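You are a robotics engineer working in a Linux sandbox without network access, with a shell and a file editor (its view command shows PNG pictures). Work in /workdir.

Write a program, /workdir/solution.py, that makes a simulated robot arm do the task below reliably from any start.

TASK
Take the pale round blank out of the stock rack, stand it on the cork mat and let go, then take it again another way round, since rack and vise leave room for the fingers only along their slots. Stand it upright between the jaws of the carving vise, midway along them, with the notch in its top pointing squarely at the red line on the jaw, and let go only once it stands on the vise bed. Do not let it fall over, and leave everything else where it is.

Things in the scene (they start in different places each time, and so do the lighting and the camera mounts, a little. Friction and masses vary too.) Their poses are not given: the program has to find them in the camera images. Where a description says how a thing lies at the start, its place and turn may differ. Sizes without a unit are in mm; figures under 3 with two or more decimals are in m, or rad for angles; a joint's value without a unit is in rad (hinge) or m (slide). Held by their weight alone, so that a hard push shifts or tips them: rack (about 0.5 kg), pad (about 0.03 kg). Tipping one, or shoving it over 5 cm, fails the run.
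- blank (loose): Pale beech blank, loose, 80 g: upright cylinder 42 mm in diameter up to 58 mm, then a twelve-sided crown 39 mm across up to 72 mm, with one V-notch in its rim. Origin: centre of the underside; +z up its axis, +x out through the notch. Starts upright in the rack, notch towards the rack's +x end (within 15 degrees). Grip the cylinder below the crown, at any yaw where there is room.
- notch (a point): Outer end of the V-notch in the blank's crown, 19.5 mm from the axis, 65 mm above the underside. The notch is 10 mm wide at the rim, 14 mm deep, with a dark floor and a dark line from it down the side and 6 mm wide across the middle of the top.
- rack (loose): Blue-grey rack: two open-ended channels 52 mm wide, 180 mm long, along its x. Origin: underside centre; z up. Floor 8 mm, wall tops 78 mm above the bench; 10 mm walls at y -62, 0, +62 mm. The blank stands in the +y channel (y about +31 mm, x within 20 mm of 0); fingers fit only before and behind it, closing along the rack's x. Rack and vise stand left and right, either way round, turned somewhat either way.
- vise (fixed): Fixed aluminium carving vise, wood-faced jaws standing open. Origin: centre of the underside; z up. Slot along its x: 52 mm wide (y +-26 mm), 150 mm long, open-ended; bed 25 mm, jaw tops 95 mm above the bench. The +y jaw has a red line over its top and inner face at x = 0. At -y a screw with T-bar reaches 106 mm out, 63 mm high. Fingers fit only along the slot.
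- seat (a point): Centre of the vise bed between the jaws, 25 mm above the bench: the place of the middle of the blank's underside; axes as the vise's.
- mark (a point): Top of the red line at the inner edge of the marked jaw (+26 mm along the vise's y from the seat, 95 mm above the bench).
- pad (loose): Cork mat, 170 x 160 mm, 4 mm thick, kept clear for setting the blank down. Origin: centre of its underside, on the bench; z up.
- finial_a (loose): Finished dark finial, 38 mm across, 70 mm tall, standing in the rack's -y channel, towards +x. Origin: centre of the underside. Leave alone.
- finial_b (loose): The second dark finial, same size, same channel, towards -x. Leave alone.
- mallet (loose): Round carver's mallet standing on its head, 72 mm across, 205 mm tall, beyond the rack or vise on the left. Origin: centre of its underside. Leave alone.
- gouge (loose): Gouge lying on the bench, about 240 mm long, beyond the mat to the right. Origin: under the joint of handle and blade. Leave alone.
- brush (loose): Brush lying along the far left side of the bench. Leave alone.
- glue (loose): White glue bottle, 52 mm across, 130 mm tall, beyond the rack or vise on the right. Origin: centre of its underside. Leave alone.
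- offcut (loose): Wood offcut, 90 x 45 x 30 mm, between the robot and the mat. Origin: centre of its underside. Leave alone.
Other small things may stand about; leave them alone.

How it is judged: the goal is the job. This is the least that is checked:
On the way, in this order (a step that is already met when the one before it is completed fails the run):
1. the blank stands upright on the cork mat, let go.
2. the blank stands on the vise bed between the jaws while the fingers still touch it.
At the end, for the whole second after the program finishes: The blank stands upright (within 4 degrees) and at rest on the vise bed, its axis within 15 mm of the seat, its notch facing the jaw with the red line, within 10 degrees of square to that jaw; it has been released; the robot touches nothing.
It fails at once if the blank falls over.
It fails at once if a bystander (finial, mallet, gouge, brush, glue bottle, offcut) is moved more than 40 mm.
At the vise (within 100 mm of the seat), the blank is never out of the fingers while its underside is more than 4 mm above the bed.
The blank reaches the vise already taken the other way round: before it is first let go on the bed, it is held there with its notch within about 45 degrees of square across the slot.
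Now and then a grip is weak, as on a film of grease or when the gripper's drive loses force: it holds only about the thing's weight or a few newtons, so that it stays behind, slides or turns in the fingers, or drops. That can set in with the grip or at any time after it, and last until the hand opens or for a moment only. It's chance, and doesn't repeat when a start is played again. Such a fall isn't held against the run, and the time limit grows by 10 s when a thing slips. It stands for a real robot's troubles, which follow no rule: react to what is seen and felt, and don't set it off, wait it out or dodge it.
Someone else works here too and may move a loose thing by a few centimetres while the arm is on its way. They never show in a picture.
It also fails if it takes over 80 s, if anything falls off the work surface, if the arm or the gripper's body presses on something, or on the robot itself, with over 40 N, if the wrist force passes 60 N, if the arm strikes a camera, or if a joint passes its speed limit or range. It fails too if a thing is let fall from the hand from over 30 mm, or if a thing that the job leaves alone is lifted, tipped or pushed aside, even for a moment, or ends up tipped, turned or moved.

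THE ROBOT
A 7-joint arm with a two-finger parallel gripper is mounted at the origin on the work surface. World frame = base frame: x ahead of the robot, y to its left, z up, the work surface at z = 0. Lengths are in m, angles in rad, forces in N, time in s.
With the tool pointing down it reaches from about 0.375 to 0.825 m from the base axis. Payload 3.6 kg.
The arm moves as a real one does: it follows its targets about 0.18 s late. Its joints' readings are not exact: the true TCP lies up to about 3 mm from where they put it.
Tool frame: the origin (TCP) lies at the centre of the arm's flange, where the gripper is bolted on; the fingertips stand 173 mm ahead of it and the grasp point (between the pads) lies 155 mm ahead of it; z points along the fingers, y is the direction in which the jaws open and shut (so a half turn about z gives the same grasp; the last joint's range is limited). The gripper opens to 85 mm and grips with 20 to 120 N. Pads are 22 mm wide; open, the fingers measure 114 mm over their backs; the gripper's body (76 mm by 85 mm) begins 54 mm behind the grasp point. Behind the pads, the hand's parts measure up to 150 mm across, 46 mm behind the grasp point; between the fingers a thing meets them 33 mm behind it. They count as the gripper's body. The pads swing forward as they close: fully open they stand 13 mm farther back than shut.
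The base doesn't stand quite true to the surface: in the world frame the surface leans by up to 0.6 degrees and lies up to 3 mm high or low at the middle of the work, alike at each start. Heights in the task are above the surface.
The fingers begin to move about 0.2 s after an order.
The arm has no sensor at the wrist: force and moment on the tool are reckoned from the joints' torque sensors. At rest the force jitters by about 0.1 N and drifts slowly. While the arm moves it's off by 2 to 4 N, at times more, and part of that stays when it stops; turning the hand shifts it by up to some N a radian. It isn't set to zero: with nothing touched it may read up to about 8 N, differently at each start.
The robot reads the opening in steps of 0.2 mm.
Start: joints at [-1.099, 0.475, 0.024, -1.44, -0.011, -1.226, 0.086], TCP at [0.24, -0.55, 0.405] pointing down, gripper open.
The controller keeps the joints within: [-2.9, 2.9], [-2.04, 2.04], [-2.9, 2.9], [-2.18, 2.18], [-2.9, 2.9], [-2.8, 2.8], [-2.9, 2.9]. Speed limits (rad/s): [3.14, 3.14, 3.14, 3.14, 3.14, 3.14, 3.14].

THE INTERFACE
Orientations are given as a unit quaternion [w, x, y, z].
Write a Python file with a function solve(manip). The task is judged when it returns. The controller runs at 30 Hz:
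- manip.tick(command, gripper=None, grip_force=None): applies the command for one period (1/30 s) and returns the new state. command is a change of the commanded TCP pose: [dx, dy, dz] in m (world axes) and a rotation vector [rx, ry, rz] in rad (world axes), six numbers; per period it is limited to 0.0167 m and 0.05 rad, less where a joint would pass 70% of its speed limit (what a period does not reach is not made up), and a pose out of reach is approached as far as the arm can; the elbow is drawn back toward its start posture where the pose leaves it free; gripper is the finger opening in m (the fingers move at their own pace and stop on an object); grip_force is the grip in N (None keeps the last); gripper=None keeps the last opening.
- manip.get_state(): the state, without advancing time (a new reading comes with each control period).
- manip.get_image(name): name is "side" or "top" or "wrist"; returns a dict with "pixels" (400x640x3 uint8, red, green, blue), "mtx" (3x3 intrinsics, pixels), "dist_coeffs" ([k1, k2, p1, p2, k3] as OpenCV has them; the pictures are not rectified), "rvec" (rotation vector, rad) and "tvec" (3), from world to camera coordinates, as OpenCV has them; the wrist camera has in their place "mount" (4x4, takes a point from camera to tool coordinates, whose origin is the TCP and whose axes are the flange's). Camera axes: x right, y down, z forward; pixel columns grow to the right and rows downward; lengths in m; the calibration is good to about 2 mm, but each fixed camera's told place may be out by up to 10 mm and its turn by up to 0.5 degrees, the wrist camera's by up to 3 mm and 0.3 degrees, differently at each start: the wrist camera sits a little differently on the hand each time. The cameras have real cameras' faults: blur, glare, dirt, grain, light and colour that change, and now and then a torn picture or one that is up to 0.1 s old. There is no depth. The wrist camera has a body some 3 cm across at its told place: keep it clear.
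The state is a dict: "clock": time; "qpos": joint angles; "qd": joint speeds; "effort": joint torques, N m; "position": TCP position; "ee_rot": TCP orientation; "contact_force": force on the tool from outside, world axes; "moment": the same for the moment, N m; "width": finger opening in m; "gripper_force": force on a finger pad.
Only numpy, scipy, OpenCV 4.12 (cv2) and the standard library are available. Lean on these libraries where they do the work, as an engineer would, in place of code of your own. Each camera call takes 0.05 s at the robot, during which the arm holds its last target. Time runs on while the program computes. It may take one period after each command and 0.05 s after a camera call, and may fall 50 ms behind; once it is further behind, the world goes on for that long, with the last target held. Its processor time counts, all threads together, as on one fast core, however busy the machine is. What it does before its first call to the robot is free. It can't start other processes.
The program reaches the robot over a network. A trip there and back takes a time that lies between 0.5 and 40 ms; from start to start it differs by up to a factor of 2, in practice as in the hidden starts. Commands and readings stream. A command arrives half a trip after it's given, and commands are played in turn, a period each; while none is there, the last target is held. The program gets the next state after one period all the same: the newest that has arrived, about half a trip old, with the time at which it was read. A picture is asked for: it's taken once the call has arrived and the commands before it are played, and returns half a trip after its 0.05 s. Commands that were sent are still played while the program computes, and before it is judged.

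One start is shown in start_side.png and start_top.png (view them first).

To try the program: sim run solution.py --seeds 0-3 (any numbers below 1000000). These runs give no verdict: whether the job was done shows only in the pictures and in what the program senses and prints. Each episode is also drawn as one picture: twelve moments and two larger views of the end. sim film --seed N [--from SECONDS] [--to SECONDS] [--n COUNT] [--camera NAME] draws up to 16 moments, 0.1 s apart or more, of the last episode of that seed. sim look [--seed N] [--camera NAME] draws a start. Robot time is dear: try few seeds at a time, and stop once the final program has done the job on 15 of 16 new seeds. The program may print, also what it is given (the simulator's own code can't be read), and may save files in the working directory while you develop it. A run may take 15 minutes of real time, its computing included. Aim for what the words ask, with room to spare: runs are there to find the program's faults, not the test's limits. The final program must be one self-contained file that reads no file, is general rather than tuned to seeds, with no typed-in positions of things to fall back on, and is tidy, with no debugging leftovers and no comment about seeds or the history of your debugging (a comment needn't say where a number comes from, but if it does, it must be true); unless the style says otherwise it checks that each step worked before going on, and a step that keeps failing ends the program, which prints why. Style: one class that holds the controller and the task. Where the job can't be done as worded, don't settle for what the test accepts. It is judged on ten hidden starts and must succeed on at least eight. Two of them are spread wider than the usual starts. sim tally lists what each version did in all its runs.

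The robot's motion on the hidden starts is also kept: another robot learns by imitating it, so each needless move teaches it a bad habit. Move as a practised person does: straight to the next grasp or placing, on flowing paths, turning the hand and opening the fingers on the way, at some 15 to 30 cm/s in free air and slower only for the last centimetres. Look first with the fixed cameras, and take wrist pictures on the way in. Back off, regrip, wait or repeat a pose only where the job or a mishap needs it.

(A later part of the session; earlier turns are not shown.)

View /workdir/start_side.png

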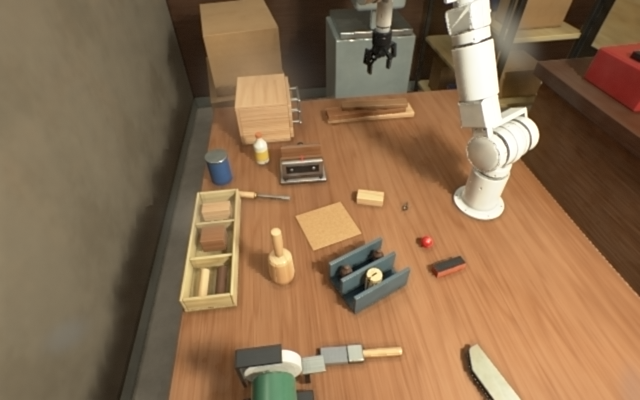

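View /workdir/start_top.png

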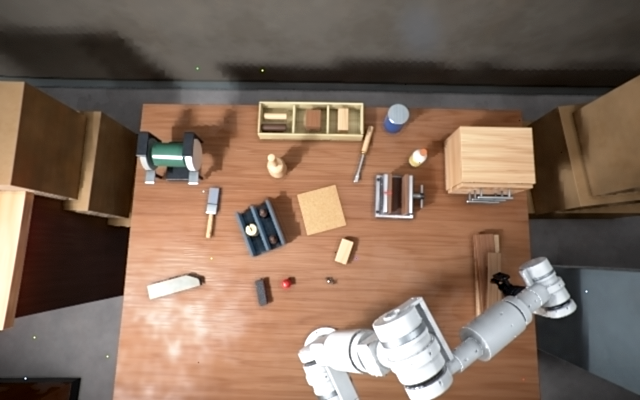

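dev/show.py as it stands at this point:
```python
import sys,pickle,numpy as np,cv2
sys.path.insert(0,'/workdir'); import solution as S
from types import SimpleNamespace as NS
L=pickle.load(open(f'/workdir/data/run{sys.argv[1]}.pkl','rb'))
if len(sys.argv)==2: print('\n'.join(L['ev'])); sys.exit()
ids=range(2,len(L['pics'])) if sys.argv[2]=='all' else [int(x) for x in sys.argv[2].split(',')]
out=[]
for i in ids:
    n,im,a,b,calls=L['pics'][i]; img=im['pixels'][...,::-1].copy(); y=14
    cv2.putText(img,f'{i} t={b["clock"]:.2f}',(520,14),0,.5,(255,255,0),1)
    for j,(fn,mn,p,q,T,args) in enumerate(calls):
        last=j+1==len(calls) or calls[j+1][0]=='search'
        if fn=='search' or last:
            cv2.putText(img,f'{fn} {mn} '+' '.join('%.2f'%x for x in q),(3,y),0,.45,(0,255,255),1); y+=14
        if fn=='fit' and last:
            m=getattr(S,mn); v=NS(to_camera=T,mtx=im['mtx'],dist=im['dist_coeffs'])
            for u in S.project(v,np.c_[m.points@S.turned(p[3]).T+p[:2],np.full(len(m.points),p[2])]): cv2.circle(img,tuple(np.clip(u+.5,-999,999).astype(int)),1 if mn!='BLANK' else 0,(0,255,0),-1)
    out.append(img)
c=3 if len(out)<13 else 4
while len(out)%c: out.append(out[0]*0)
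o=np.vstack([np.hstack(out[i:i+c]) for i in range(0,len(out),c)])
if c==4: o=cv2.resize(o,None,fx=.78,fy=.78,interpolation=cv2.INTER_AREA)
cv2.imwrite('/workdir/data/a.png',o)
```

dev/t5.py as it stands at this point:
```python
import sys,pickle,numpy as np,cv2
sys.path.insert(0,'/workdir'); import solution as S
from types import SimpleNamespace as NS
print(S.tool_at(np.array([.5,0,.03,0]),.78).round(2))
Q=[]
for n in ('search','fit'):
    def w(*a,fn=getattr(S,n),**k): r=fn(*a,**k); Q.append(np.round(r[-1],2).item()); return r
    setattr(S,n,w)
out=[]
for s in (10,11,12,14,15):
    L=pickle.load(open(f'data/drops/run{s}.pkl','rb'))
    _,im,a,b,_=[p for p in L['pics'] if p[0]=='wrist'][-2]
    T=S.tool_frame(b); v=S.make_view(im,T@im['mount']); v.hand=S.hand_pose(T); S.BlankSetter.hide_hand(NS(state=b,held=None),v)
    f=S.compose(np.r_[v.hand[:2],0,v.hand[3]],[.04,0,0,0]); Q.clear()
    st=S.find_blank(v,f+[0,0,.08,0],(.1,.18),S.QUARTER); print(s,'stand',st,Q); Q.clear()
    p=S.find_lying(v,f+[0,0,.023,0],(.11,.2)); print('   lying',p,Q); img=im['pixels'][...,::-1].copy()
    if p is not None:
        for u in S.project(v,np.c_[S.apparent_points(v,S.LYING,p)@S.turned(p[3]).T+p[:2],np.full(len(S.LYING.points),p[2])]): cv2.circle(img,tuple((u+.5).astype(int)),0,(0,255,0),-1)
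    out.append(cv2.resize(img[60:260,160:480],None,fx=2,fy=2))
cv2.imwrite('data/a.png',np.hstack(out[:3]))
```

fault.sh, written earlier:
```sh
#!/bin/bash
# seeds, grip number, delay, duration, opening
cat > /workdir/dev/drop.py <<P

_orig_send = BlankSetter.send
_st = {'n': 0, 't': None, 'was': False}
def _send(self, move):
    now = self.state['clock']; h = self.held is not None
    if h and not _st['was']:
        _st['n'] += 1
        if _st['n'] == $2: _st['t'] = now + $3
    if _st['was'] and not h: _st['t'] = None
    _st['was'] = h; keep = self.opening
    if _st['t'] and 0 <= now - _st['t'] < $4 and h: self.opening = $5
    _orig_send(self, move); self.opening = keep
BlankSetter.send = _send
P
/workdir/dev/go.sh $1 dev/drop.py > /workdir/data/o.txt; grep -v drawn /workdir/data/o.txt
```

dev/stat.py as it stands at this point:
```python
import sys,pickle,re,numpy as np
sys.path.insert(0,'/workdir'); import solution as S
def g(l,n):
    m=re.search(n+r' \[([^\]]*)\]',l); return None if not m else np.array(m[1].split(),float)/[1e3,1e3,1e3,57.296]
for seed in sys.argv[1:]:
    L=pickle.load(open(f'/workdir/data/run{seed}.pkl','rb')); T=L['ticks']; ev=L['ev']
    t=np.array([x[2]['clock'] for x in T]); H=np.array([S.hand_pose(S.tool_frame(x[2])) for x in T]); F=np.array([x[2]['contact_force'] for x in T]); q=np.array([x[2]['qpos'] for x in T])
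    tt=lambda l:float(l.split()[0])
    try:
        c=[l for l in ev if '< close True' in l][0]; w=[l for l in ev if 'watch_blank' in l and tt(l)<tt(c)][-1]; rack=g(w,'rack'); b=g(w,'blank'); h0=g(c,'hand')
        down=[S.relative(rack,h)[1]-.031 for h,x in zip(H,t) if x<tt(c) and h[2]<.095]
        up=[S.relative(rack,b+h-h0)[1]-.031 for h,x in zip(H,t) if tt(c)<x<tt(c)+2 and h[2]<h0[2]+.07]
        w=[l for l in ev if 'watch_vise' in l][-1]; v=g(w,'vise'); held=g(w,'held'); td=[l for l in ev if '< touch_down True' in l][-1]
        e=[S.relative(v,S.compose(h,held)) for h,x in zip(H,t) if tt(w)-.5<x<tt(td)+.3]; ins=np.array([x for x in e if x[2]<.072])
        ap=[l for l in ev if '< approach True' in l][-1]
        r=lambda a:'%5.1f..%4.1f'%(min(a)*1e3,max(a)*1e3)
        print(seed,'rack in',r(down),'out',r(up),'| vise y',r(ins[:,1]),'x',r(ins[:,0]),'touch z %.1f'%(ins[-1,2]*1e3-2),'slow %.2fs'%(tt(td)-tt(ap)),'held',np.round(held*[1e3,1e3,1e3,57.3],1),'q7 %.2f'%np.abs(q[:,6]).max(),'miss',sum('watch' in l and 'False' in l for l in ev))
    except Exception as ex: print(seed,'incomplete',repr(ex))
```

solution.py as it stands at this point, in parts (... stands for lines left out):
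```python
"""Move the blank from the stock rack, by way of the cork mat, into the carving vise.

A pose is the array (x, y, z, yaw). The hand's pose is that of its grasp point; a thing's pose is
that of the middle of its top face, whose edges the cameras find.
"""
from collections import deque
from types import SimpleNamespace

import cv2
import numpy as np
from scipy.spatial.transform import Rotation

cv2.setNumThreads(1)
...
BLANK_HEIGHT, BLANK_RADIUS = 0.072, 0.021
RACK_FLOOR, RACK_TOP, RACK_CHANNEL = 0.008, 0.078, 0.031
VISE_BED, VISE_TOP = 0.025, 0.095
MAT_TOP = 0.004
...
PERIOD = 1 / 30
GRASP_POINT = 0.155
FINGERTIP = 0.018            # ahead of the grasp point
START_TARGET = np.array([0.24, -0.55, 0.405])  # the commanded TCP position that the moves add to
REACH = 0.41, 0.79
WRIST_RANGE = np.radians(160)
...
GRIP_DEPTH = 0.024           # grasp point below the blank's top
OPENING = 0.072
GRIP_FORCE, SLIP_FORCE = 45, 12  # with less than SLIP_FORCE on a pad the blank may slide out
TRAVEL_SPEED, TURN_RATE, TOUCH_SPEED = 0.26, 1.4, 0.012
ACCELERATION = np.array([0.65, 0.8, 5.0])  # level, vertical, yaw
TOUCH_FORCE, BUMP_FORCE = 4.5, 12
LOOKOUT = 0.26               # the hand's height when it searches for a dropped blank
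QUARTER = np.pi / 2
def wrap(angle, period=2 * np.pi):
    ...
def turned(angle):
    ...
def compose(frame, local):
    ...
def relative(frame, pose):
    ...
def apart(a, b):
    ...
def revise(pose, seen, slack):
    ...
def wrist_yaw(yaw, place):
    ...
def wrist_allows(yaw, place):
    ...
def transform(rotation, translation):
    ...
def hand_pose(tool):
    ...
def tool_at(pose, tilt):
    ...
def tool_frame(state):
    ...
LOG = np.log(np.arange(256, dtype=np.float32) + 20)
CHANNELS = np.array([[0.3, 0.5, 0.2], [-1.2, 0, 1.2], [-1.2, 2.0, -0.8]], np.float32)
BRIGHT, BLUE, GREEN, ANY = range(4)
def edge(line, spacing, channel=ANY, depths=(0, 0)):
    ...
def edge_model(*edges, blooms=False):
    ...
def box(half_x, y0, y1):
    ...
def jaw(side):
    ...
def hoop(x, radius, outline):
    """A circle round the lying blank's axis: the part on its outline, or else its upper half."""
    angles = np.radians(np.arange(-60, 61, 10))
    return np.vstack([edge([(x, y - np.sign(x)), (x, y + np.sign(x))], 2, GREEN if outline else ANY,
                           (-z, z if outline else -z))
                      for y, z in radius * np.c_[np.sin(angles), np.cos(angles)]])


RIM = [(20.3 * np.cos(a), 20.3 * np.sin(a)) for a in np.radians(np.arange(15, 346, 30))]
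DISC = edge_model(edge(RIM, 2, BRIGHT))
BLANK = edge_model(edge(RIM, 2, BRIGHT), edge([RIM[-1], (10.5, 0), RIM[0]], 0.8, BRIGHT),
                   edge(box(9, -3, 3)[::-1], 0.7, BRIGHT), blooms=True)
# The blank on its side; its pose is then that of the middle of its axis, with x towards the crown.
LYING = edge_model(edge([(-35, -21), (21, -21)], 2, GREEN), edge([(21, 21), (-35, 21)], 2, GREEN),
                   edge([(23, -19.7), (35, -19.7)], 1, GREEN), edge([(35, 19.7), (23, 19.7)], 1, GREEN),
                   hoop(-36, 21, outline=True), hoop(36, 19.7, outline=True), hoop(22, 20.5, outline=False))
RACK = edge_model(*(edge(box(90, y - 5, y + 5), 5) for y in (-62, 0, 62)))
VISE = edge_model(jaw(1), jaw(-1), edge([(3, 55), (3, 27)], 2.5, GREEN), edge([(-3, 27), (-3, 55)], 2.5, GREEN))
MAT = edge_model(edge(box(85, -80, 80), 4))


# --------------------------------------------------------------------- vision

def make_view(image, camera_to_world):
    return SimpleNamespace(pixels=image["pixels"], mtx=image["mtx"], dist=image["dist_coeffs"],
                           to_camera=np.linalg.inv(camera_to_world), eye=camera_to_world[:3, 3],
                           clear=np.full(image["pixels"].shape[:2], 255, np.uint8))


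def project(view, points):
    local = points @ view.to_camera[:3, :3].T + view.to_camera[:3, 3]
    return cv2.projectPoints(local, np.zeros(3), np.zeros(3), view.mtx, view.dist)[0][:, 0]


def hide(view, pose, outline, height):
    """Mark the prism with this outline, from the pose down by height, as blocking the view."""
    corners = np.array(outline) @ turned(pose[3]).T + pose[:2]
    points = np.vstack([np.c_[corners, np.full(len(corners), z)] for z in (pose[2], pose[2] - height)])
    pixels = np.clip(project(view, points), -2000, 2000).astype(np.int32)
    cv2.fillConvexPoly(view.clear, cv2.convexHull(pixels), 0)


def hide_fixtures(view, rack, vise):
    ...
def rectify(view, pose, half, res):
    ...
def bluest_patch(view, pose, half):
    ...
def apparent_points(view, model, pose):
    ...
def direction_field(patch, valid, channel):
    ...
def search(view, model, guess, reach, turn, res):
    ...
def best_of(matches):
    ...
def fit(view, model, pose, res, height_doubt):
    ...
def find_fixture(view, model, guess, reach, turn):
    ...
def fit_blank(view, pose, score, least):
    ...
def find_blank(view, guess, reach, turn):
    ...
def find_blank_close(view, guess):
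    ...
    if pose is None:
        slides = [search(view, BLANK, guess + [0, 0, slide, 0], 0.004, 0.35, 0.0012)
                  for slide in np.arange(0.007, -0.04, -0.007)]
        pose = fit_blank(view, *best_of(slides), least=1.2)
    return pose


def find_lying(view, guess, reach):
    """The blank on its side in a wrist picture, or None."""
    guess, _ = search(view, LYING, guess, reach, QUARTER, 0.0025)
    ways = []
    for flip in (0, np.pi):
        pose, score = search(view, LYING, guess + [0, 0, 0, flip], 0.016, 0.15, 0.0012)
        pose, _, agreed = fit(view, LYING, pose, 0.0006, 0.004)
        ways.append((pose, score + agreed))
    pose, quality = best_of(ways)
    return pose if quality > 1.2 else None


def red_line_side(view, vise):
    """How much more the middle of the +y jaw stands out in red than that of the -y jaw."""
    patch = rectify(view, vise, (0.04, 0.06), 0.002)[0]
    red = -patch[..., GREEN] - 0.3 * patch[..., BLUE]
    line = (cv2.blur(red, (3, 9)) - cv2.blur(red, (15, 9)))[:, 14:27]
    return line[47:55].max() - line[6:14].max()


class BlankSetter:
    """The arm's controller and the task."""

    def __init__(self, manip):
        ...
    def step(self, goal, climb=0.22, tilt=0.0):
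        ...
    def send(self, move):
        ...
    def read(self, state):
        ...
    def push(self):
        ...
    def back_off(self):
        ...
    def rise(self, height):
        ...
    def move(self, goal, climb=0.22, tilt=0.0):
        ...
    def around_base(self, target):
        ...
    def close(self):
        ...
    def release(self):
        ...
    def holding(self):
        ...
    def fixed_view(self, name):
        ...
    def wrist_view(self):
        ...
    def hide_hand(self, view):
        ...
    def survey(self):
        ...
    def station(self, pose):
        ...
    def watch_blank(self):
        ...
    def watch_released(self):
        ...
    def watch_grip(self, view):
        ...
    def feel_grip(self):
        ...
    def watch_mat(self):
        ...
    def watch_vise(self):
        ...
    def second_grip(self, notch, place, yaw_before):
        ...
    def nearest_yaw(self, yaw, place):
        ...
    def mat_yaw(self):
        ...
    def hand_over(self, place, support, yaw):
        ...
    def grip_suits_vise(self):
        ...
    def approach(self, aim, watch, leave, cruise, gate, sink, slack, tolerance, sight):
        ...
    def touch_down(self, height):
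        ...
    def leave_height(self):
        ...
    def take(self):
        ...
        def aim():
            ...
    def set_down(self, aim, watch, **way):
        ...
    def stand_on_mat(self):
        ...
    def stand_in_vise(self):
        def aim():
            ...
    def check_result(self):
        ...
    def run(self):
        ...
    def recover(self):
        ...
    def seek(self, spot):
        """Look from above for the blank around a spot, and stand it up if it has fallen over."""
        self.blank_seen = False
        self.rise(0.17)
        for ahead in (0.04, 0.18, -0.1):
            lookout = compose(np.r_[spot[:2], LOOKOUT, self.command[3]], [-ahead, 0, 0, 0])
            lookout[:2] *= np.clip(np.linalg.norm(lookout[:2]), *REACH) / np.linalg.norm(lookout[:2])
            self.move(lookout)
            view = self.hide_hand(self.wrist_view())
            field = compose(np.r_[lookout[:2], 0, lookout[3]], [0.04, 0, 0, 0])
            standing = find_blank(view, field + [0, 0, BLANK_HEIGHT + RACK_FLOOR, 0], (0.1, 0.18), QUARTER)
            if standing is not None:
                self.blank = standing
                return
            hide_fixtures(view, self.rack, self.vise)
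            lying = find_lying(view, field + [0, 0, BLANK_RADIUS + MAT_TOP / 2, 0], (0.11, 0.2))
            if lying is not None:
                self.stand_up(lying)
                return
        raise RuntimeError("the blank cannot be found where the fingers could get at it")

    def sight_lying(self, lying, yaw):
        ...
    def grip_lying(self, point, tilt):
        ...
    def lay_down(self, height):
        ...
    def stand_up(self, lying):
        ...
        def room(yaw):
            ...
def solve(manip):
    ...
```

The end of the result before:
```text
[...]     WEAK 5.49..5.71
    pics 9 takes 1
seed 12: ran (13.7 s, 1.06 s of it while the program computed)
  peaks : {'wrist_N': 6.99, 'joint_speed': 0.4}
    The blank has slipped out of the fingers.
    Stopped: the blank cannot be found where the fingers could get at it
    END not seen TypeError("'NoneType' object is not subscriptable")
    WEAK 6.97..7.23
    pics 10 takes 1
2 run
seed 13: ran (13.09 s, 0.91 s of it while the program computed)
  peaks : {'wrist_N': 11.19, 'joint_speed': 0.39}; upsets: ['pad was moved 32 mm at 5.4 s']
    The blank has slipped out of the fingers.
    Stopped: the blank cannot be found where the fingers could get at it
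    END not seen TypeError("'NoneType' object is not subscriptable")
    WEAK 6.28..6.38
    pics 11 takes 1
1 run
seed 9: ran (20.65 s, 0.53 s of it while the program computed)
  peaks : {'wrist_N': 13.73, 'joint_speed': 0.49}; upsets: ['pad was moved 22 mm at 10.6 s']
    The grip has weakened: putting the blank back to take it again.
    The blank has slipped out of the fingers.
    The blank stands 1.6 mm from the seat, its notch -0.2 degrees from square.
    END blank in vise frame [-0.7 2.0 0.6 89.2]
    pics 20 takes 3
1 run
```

```bash
cd /workdir; python3 dev/show.py 9 | cut -c1-170; python3 dev/show.py 13 | tail -12; python3 - <<'E'
import subprocess,cv2,numpy as np,pickle
o=[]
for s in (10,12,13):
    n=len(pickle.load(open(f'data/run{s}.pkl','rb'))['pics'])
    subprocess.run(['python3','dev/show.py',str(s),f'{n-4},{n-3},{n-2}']); o.append(cv2.imread('data/a.png'))
cv2.imwrite('data/a.png',np.vstack(o))
E
```

View /workdir/data/a.png

```text
  0.49 < survey None pic1 319ms hand [244.2 -548.6 249.3 -66.1] blank [440.4 305.7 80.0 40.0] held None rack [458.0 280.0 78.0 40.0] vise [594.0 -268.0 95.0 12.9] mat [52
  0.49 > take
  4.08 < watch_blank False pic2 51ms hand [434.7 250.7 193.7 -50.4] blank [424.8 302.7 81.9 28.3] held None rack [446.9 281.7 78.1 41.8]
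  4.40 < watch_blank True pic3 25ms hand [436.7 286.7 166.8 -49.7] blank [425.0 303.7 80.4 27.0] held None rack [446.9 281.7 78.1 41.8]
  4.72 < watch_blank True pic4 22ms hand [424.2 304.5 136.1 -48.2] blank [424.6 303.0 79.6 26.9] held None rack [446.9 281.7 78.1 41.8]
  5.03 < watch_blank True pic5 23ms hand [424.4 303.2 106.6 -48.5] blank [425.1 302.5 80.2 26.8] held None rack [446.9 281.7 78.1 41.8]
  5.40 < approach True hand [424.8 302.3 71.9 -48.6] w 71.9
  5.87 < close True hand [424.5 300.2 56.7 -48.7] w 40.8
  5.87 < take None hand [424.5 300.2 56.7 -48.7] w 40.8
  5.87 > stand_on_mat
  6.13 < approach False hand [423.2 302.0 58.2 -48.6] w 42.2
  6.13 < stand_on_mat False hand [423.2 302.0 58.2 -48.6] w 42.2
  6.13 > recover
  6.25 < approach False hand [423.3 301.7 67.6 -48.6] w 42.2
  6.55 < release None hand [424.1 302.4 78.4 -48.6] w 51.8
  6.55 < recover None hand [424.1 302.4 78.4 -48.6] w 51.8
  6.55 > take
  6.63 < watch_blank False pic7 31ms hand [424.2 302.5 78.8 -48.6] blank [425.1 302.5 80.2 26.8] held None rack [446.9 281.7 78.1 41.8]
  6.95 < watch_blank False pic8 34ms hand [424.3 302.5 86.1 -48.6] blank [425.1 302.5 80.2 26.8] held None rack [446.9 281.7 78.1 41.8]
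  7.31 < watch_blank False pic9 49ms hand [424.5 302.7 98.2 -48.6] blank [422.2 303.0 81.9 27.8] held None rack [447.6 281.1 78.8 41.8]
  7.62 < watch_blank True pic10 22ms hand [423.2 303.3 100.2 -48.6] blank [422.2 303.0 82.1 27.8] held None rack [447.6 281.1 78.8 41.8]
  8.09 < approach True hand [422.5 303.6 73.5 -48.6] w 71.9
  8.56 < close True hand [422.2 303.2 57.4 -48.5] w 40.8
  8.56 < take None hand [422.2 303.2 57.4 -48.5] w 40.8
  8.56 > stand_on_mat
 10.60 < watch_mat True pic11 31ms hand [502.5 6.6 177.0 -13.0] blank [422.2 303.0 82.1 27.8] held [0.6 -0.6 25.0 76.6] mat [514.6 -87.6 4.0 13.4]
 10.92 < watch_mat True pic12 30ms hand [515.1 -43.2 151.8 -12.0] blank [422.2 303.0 82.1 27.8] held [0.5 -0.6 25.0 76.7] mat [495.8 -100.2 4.0 13.3]
 11.23 < watch_mat True pic13 29ms hand [508.5 -76.3 109.1 -12.1] blank [422.2 303.0 82.1 27.8] held [0.4 -0.6 24.9 76.6] mat [494.9 -98.8 4.0 13.3]
 11.53 < approach True hand [498.1 -96.1 77.0 -12.8] w 40.8
 12.43 < touch_down True hand [495.1 -99.6 53.5 -12.8] w 40.8
 12.73 < release None hand [495.3 -99.3 53.1 -12.8] w 50.4
 12.73 < stand_on_mat True hand [495.3 -99.3 53.1 -12.8] w 50.4
 12.73 > take
 13.78 < watch_released True pic14 14ms hand [494.9 -95.2 50.1 48.0] blank [495.3 -100.3 78.3 63.8] held None
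 14.05 < approach True hand [494.6 -97.4 50.1 59.1] w 71.9
 14.52 < close True hand [493.8 -99.4 52.3 63.3] w 40.8
 14.52 < take None hand [493.8 -99.4 52.3 63.3] w 40.8
 14.52 > stand_in_vise
 15.60 < watch_vise False pic15 27ms hand [542.3 -173.0 187.6 94.6] blank [495.3 -100.3 78.3 63.8] held [-0.1 -0.7 24.9 0.9] vise [594.0 -268.0 97.3 12.9]
 15.91 < watch_vise False pic16 32ms hand [567.4 -225.1 196.7 101.0] blank [495.3 -100.3 78.3 63.8] held [-0.2 -0.7 24.5 0.8] vise [594.0 -268.0 97.3 12.9]
 16.23 < watch_vise False pic17 33ms hand [586.2 -255.5 181.5 101.9] blank [495.3 -100.3 78.3 63.8] held [-0.2 -0.7 24.5 0.7] vise [589.6 -268.6 97.3 16.1]
 16.53 < watch_vise True pic18 32ms hand [590.5 -266.8 167.8 103.8] blank [495.3 -100.3 78.3 63.8] held [-0.2 -0.7 24.5 0.7] vise [589.1 -268.3 97.3 15.8]
 17.47 < approach True hand [589.4 -266.5 94.2 105.2] w 40.8
 18.20 < touch_down True hand [588.1 -268.5 73.5 105.0] w 40.8
 18.50 < release None hand [587.1 -268.0 72.4 105.0] w 50.4
 18.50 < stand_in_vise True hand [587.1 -268.0 72.4 105.0] w 50.4
 19.10 < rise None hand [588.6 -268.7 129.7 105.0] w 71.9
 19.18 < watch_blank True pic19 24ms hand [588.6 -268.7 137.9 105.0] blank [588.4 -266.9 99.3 105.5] held None
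 19.18 < check_result True hand [588.6 -268.7 137.9 105.0] w 71.9
 19.18 end
  5.92 < watch_mat True pic6 32ms hand [547.1 18.4 175.2 -54.0] blank [491.6 -256.4 81.3 -37.4] held [1.5 -0.7 26.0 86.9] mat [546.1 67.0 4.0 -4.8]
  6.24 < watch_mat True pic7 35ms hand [554.8 61.2 145.9 -51.8] blank [491.6 -256.4 81.3 -37.4] held [1.0 -0.9 25.4 87.1] mat [544.9 66.5 4.0 -4.8]
  6.31 < approach False hand [552.9 66.9 136.4 -51.6] w 45.9
  6.38 < stand_on_mat False hand [551.3 71.7 129.8 -51.3] w 45.9
  6.38 > recover
  6.78 < release None hand [546.2 69.1 134.0 -51.5] w 50.9
  6.78 > seek
  7.17 < rise None hand [547.3 70.4 155.8 -51.5] w 71.9
  8.04 < move None hand [520.8 101.1 257.2 -51.3] w 71.9
  9.42 < move None hand [435.1 207.5 260.0 -51.3] w 71.9
 11.40 < move None hand [606.9 -7.3 259.7 -51.5] w 71.9
 11.64 end
```

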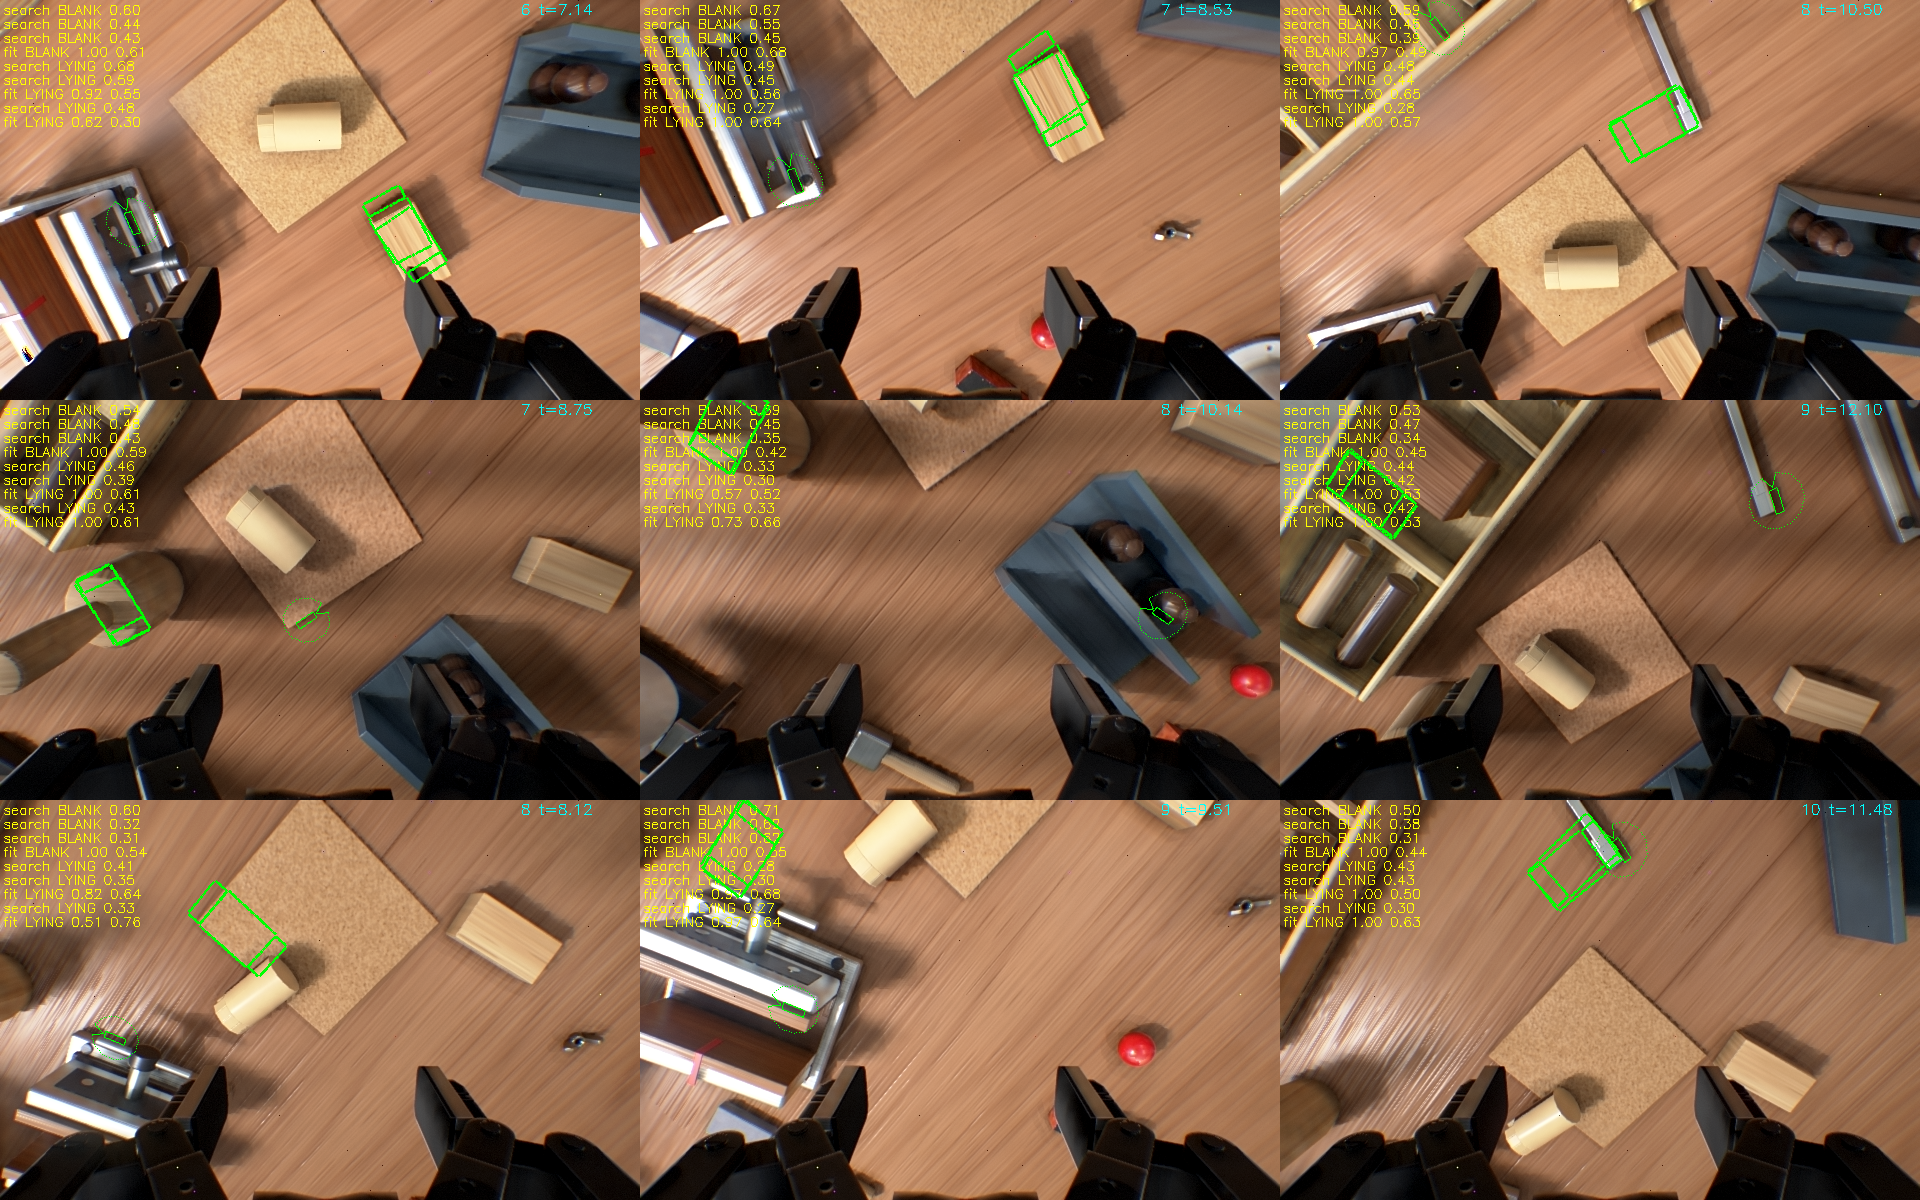

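```bash
cd /workdir; for s in 10 12 13; do cp data/run$s.pkl data/drops/b$s.pkl; done; python3 - <<'E'
s=open('solution.py').read()
def rep(a,b):
    global s
    assert s.count(a)==1,(s.count(a),a); s=s.replace(a,b)
i=s.index('def project'); j=s.index('def hide(')
s=s[:i]+s[j:]
rep('''    pixels = np.clip(project(view, points), -2000, 2000).astype(np.int32)
    cv2.fillConvexPoly(view.clear, cv2.convexHull(pixels), 0)''','''    rays = (points @ view.to_camera[:3, :3].T + view.to_camera[:3, 3]) @ view.mtx.T
    if rays[:, 2].min() > 0.02:
        cv2.fillConvexPoly(view.clear, cv2.convexHull((rays[:, :2] / rays[:, 2:]).astype(np.int32)), 0)''')
i=s.index('def hoop'); j=s.index('RIM = [')
s=s[:i]+'''def hoop(x, radius, channel):
    """A circle round the lying blank's axis: the part on its outline, or for ANY its upper half."""
    angles = np.radians(np.arange(-60, 61, 10))
    return np.vstack([edge([(x, y - np.sign(x)), (x, y + np.sign(x))], 2, channel, (-z, -z if channel == ANY else z))
                      for y, z in radius * np.c_[np.sin(angles), np.cos(angles)]])


def lying_outline(channel):
    sides = [[(-35, -21), (21, -21)], [(21, 21), (-35, 21)], [(23, -19.7), (35, -19.7)], [(35, 19.7), (23, 19.7)]]
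    return np.vstack([edge(side, 2, channel) for side in sides] + [hoop(-36, 21, channel), hoop(36, 19.7, channel)])


'''+s[j:]
i=s.index('LYING = '); j=s.index('RACK = edge_model')
s=s[:i]+'''LYING = edge_model(lying_outline(BRIGHT), lying_outline(GREEN))
SHOULDER = edge_model(hoop(22, 20.5, ANY))
'''+s[j:]
i=s.index('def find_lying'); j=s.index('def red_line_side')
s=s[:i]+'''def find_lying(view, guess, reach, candidates=1):
    """The blank on its side in a wrist picture, or None; the shoulder below the crown tells its ends apart."""
    found = []
    for _ in range(candidates):
        pose, _ = search(view, LYING, guess, reach, QUARTER, 0.003)
        pose, score = search(view, LYING, pose, 0.014, 0.2, 0.0015)
        pose, _, agreed = fit(view, LYING, pose, 0.0007, 0.002)
        ends = [pose + [0, 0, 0, flip] for flip in (0, np.pi)]
        pose, shoulder = best_of((end, search(view, SHOULDER, end, 0.002, 0, 0.0008)[1]) for end in ends)
        found.append((pose, score + agreed + shoulder / 2))
        hide(view, pose, box(0.04, -0.025, 0.025), 0)
    pose, quality = best_of(found)
    return pose if quality > 1.45 else None


'''+s[j:]
rep("(0.11, 0.2))","(0.11, 0.2), candidates=3)")
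open('solution.py','w').write(s)
t=open('dev/show.py').read()
t=t.replace("from types import","S.project=lambda view,P:cv2.projectPoints(P@view.to_camera[:3,:3].T+view.to_camera[:3,3],np.zeros(3),np.zeros(3),view.mtx,view.dist)[0][:,0]\nfrom types import")
open('dev/show.py','w').write(t)
E
cat > dev/t5.py <<'E'
import sys,pickle,numpy as np,cv2,re
sys.path.insert(0,'/workdir'); import solution as S
from types import SimpleNamespace as NS
proj=lambda view,P:cv2.projectPoints(P@view.to_camera[:3,:3].T+view.to_camera[:3,3],np.zeros(3),np.zeros(3),view.mtx,view.dist)[0][:,0]
def g(l,n):
    m=re.search(n+r' \[([^\]]*)\]',l); return None if not m else np.array(m[1].split(),float)/[1e3,1e3,1e3,57.296]
Q=[]
for n in ('search','fit'):
    def w(*a,fn=getattr(S,n),**k): r=fn(*a,**k); Q.append(np.round(r[-1],2).item()); return r
    setattr(S,n,w)
out=[]
for f,k in [('run10',-2),('run11',-2),('run12',-2),('run14',-2),('run15',-2)]+[(f'b{s}',k) for s in (10,12,13) for k in (-4,-3,-2)]:
    L=pickle.load(open(f'data/drops/{f}.pkl','rb'))
    _,im,a,b,_=[p for p in L['pics'] if p[0]=='wrist'][k]
    T=S.tool_frame(b); v=S.make_view(im,T@im['mount']); v.hand=S.hand_pose(T); S.BlankSetter.hide_hand(NS(state=b,held=None),v)
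    S.hide_fixtures(v,g(L['ev'][0],'rack'),g(L['ev'][0],'vise'))
    c=S.compose(np.r_[v.hand[:2],0,v.hand[3]],[.04,0,0,0]); Q.clear()
    p=S.find_lying(v,c+[0,0,.023,0],(.11,.2),3); print(f,k,p is not None,[(Q[i+1:i+5],round(Q[i+1]+Q[i+2]+max(Q[i+3:i+5])/2,2)) for i in (0,5,10)]); img=im['pixels'][...,::-1].copy()
    if p is not None:
      for m in (S.LYING,S.SHOULDER):
        for u in proj(v,np.c_[S.apparent_points(v,m,p)@S.turned(p[3]).T+p[:2],np.full(len(m.points),p[2])]): cv2.circle(img,tuple((u+.5).astype(int)),1,(0,255,0),-1)
    out.append(cv2.resize(img,None,fx=.75,fy=.75,interpolation=cv2.INTER_AREA))
out+=[out[0]*0]*2
cv2.imwrite('data/a.png',np.vstack([np.hstack(out[i:i+4]) for i in range(0,16,4)]))
E
python3 dev/t5.py
```

View /workdir/data/a.png

```text
run10 -2 True [([0.77, 0.77, 0.09, -0.17], 1.58), ([0.58, 0.74, 0.03, 0.07], 1.35), ([0.51, 0.62, 0.01, -0.05], 1.13)]
run11 -2 True [([0.82, 0.71, -0.19, 0.2], 1.63), ([0.51, 0.67, 0.06, -0.04], 1.21), ([0.48, 0.63, 0.09, 0.02], 1.15)]
run12 -2 True [([0.87, 0.52, 0.27, -0.18], 1.53), ([0.41, 0.54, 0.12, 0.07], 1.01), ([0.49, 0.68, 0.06, 0.06], 1.2)]
run14 -2 False [([0.39, 0.72, -0.12, -0.13], 1.05), ([0.27, 0.53, -0.13, -0.07], 0.77), ([0.32, 0.66, -0.13, -0.09], 0.93)]
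run15 -2 False [([0.54, 0.61, 0.03, -0.03], 1.16), ([0.38, 0.61, 0.08, 0.03], 1.03), ([0.35, 0.71, 0.02, 0.06], 1.09)]
b10 -4 True [([0.8, 0.86, 0.19, -0.16], 1.76), ([0.56, 0.51, -0.12, -0.08], 1.03), ([0.53, 0.68, 0.05, 0.14], 1.28)]
b10 -3 True [([0.56, 0.55, -0.2, -0.12], 1.05), ([0.53, 0.65, 0.1, 0.06], 1.23), ([0.5, 0.98, -0.03, -0.0], 1.48)]
b10 -2 False [([0.61, 0.71, 0.01, 0.1], 1.37), ([0.36, 0.52, -0.21, -0.2], 0.78), ([0.45, 0.7, 0.13, 0.01], 1.21)]
b12 -4 True [([0.87, 0.88, 0.35, -0.12], 1.93), ([0.53, 0.56, 0.07, 0.0], 1.12), ([0.45, 0.45, 0.07, 0.25], 1.02)]
b12 -3 False [([0.52, 0.68, 0.03, 0.02], 1.22), ([0.31, 0.59, 0.21, 0.1], 1.0), ([0.44, 0.66, -0.19, -0.15], 1.03)]
b12 -2 False [([0.4, 0.61, -0.1, 0.67], 1.34), ([0.38, 0.56, -0.22, -0.17], 0.86), ([0.5, 0.62, 0.07, 0.06], 1.16)]
b13 -4 True [([0.86, 0.66, -0.15, -0.11], 1.47), ([0.65, 0.48, -0.21, -0.19], 1.03), ([0.55, 0.66, 0.14, 0.05], 1.28)]
b13 -3 True [([0.84, 0.8, -0.17, -0.03], 1.63), ([0.62, 0.69, 0.1, 0.06], 1.36), ([0.41, 0.52, -0.13, -0.06], 0.9)]
b13 -2 False [([0.49, 0.65, 0.08, 0.08], 1.18), ([0.42, 0.72, -0.01, -0.15], 1.14), ([0.47, 0.7, -0.23, -0.08], 1.13)]
```

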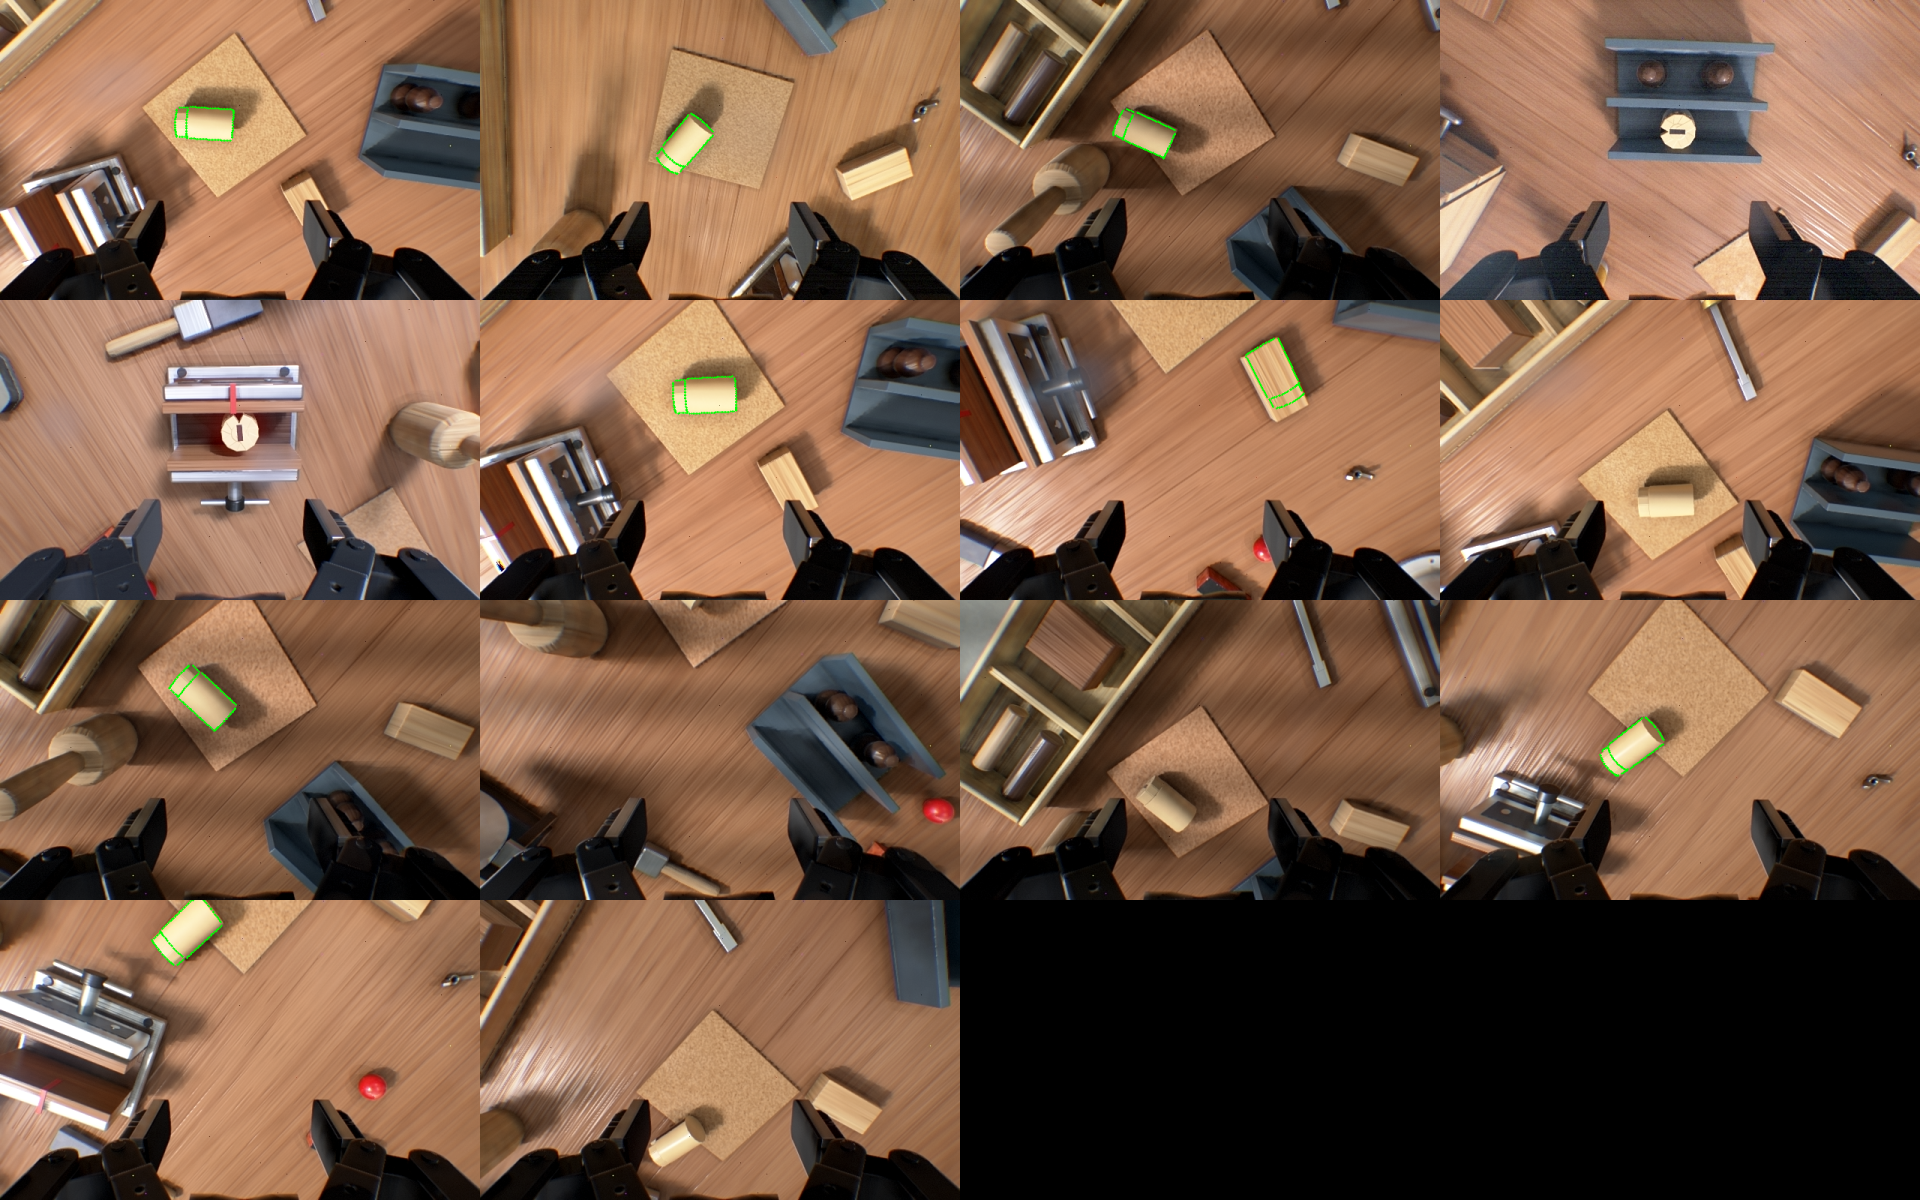

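```bash
cd /workdir; python3 - <<'E'
s=open('solution.py').read()
i=s.index('def find_lying'); j=s.index('def red_line_side')
s=s[:i]+'''def find_lying(view, guess, reach):
    """The blank on its side in a wrist picture, or None; the shoulder below the crown tells its ends apart."""
    pose, _ = search(view, LYING, guess, reach, QUARTER, 0.003)
    pose, score = search(view, LYING, pose, 0.014, 0.2, 0.0015)
    if score < 0.68:
        return None
    pose, _, _ = fit(view, LYING, pose, 0.0007, 0.002)
    res = 0.0005

    def shoulder(end):
        slope = np.abs(np.gradient(rectify(view, end, 0.04, res)[0][..., BRIGHT], axis=1))
        columns, rows = np.round(apparent_points(view, SHOULDER, end) / res).astype(int).T + len(slope) // 2
        return max(np.median(slope[rows, columns + shift]) for shift in range(-5, 6))

    return max((pose, pose + [0, 0, 0, np.pi]), key=shoulder)


'''+s[j:]
s=s.replace(", candidates=3)",")")
open('solution.py','w').write(s)
E
sed -i 's/(.11,.2),3); print.*for i in (0,5,10)\]);/(.11,.2)); print(f,k,p);/' dev/t5.py; python3 dev/t5.py | grep -v None;  dev/fault.sh 10,12 1 1.2 0.2 0.046;  dev/fault.sh 7 2 0.8 0.2 0.046
```

```text
run10 -2 [0.6254224  0.07353958 0.02462286 0.88082636]
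run11 -2 [0.56995158 0.09614148 0.0234424  1.0370117 ]
run12 -2 [0.723799   0.19218405 0.02375956 0.2718061 ]
b10 -4 [0.59948829 0.04649202 0.02471529 0.9944161 ]
b12 -4 [ 0.69953381  0.1662762   0.02651674 -0.04619373]
b13 -4 [0.54970005 0.15713042 0.02238843 1.32244435]
b13 -3 [0.54973586 0.15698458 0.02320759 1.37579947]
seed 10: ran (38.95 s, 0.61 s of it while the program computed)
  peaks : {'wrist_N': 15.64, 'joint_speed': 0.4}
    The blank has slipped out of the fingers.
    The blank has fallen over: standing it up on the mat.
    The blank stands 2.0 mm from the seat, its notch 0.4 degrees from square.
    END blank in vise frame [0.8 -2.5 4.1 90.1]
    WEAK 5.43..32.33
    pics 20 takes 3
seed 12: ran (46.67 s, 0.67 s of it while the program computed)
  peaks : {'wrist_N': 16.56, 'joint_speed': 0.42}
    The blank has slipped out of the fingers.
    The blank has fallen over: standing it up on the mat.
    The blank stands 1.4 mm from the seat, its notch -0.3 degrees from square.
    END blank in vise frame [-0.8 1.1 1.6 89.6]
    WEAK 6.98..39.35
    pics 19 takes 3
2 run
seed 7: ran (16.01 s, 0.57 s of it while the program computed)
  peaks : {'wrist_N': 28.69, 'joint_speed': 0.47}
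    The blank has slipped out of the fingers.
    The blank has fallen over: standing it up on the mat.
    Stopped: the hand has run into something
    END not seen TypeError("'NoneType' object is not subscriptable")
    WEAK 10.57..10.64
    pics 11 takes 2
1 run
```

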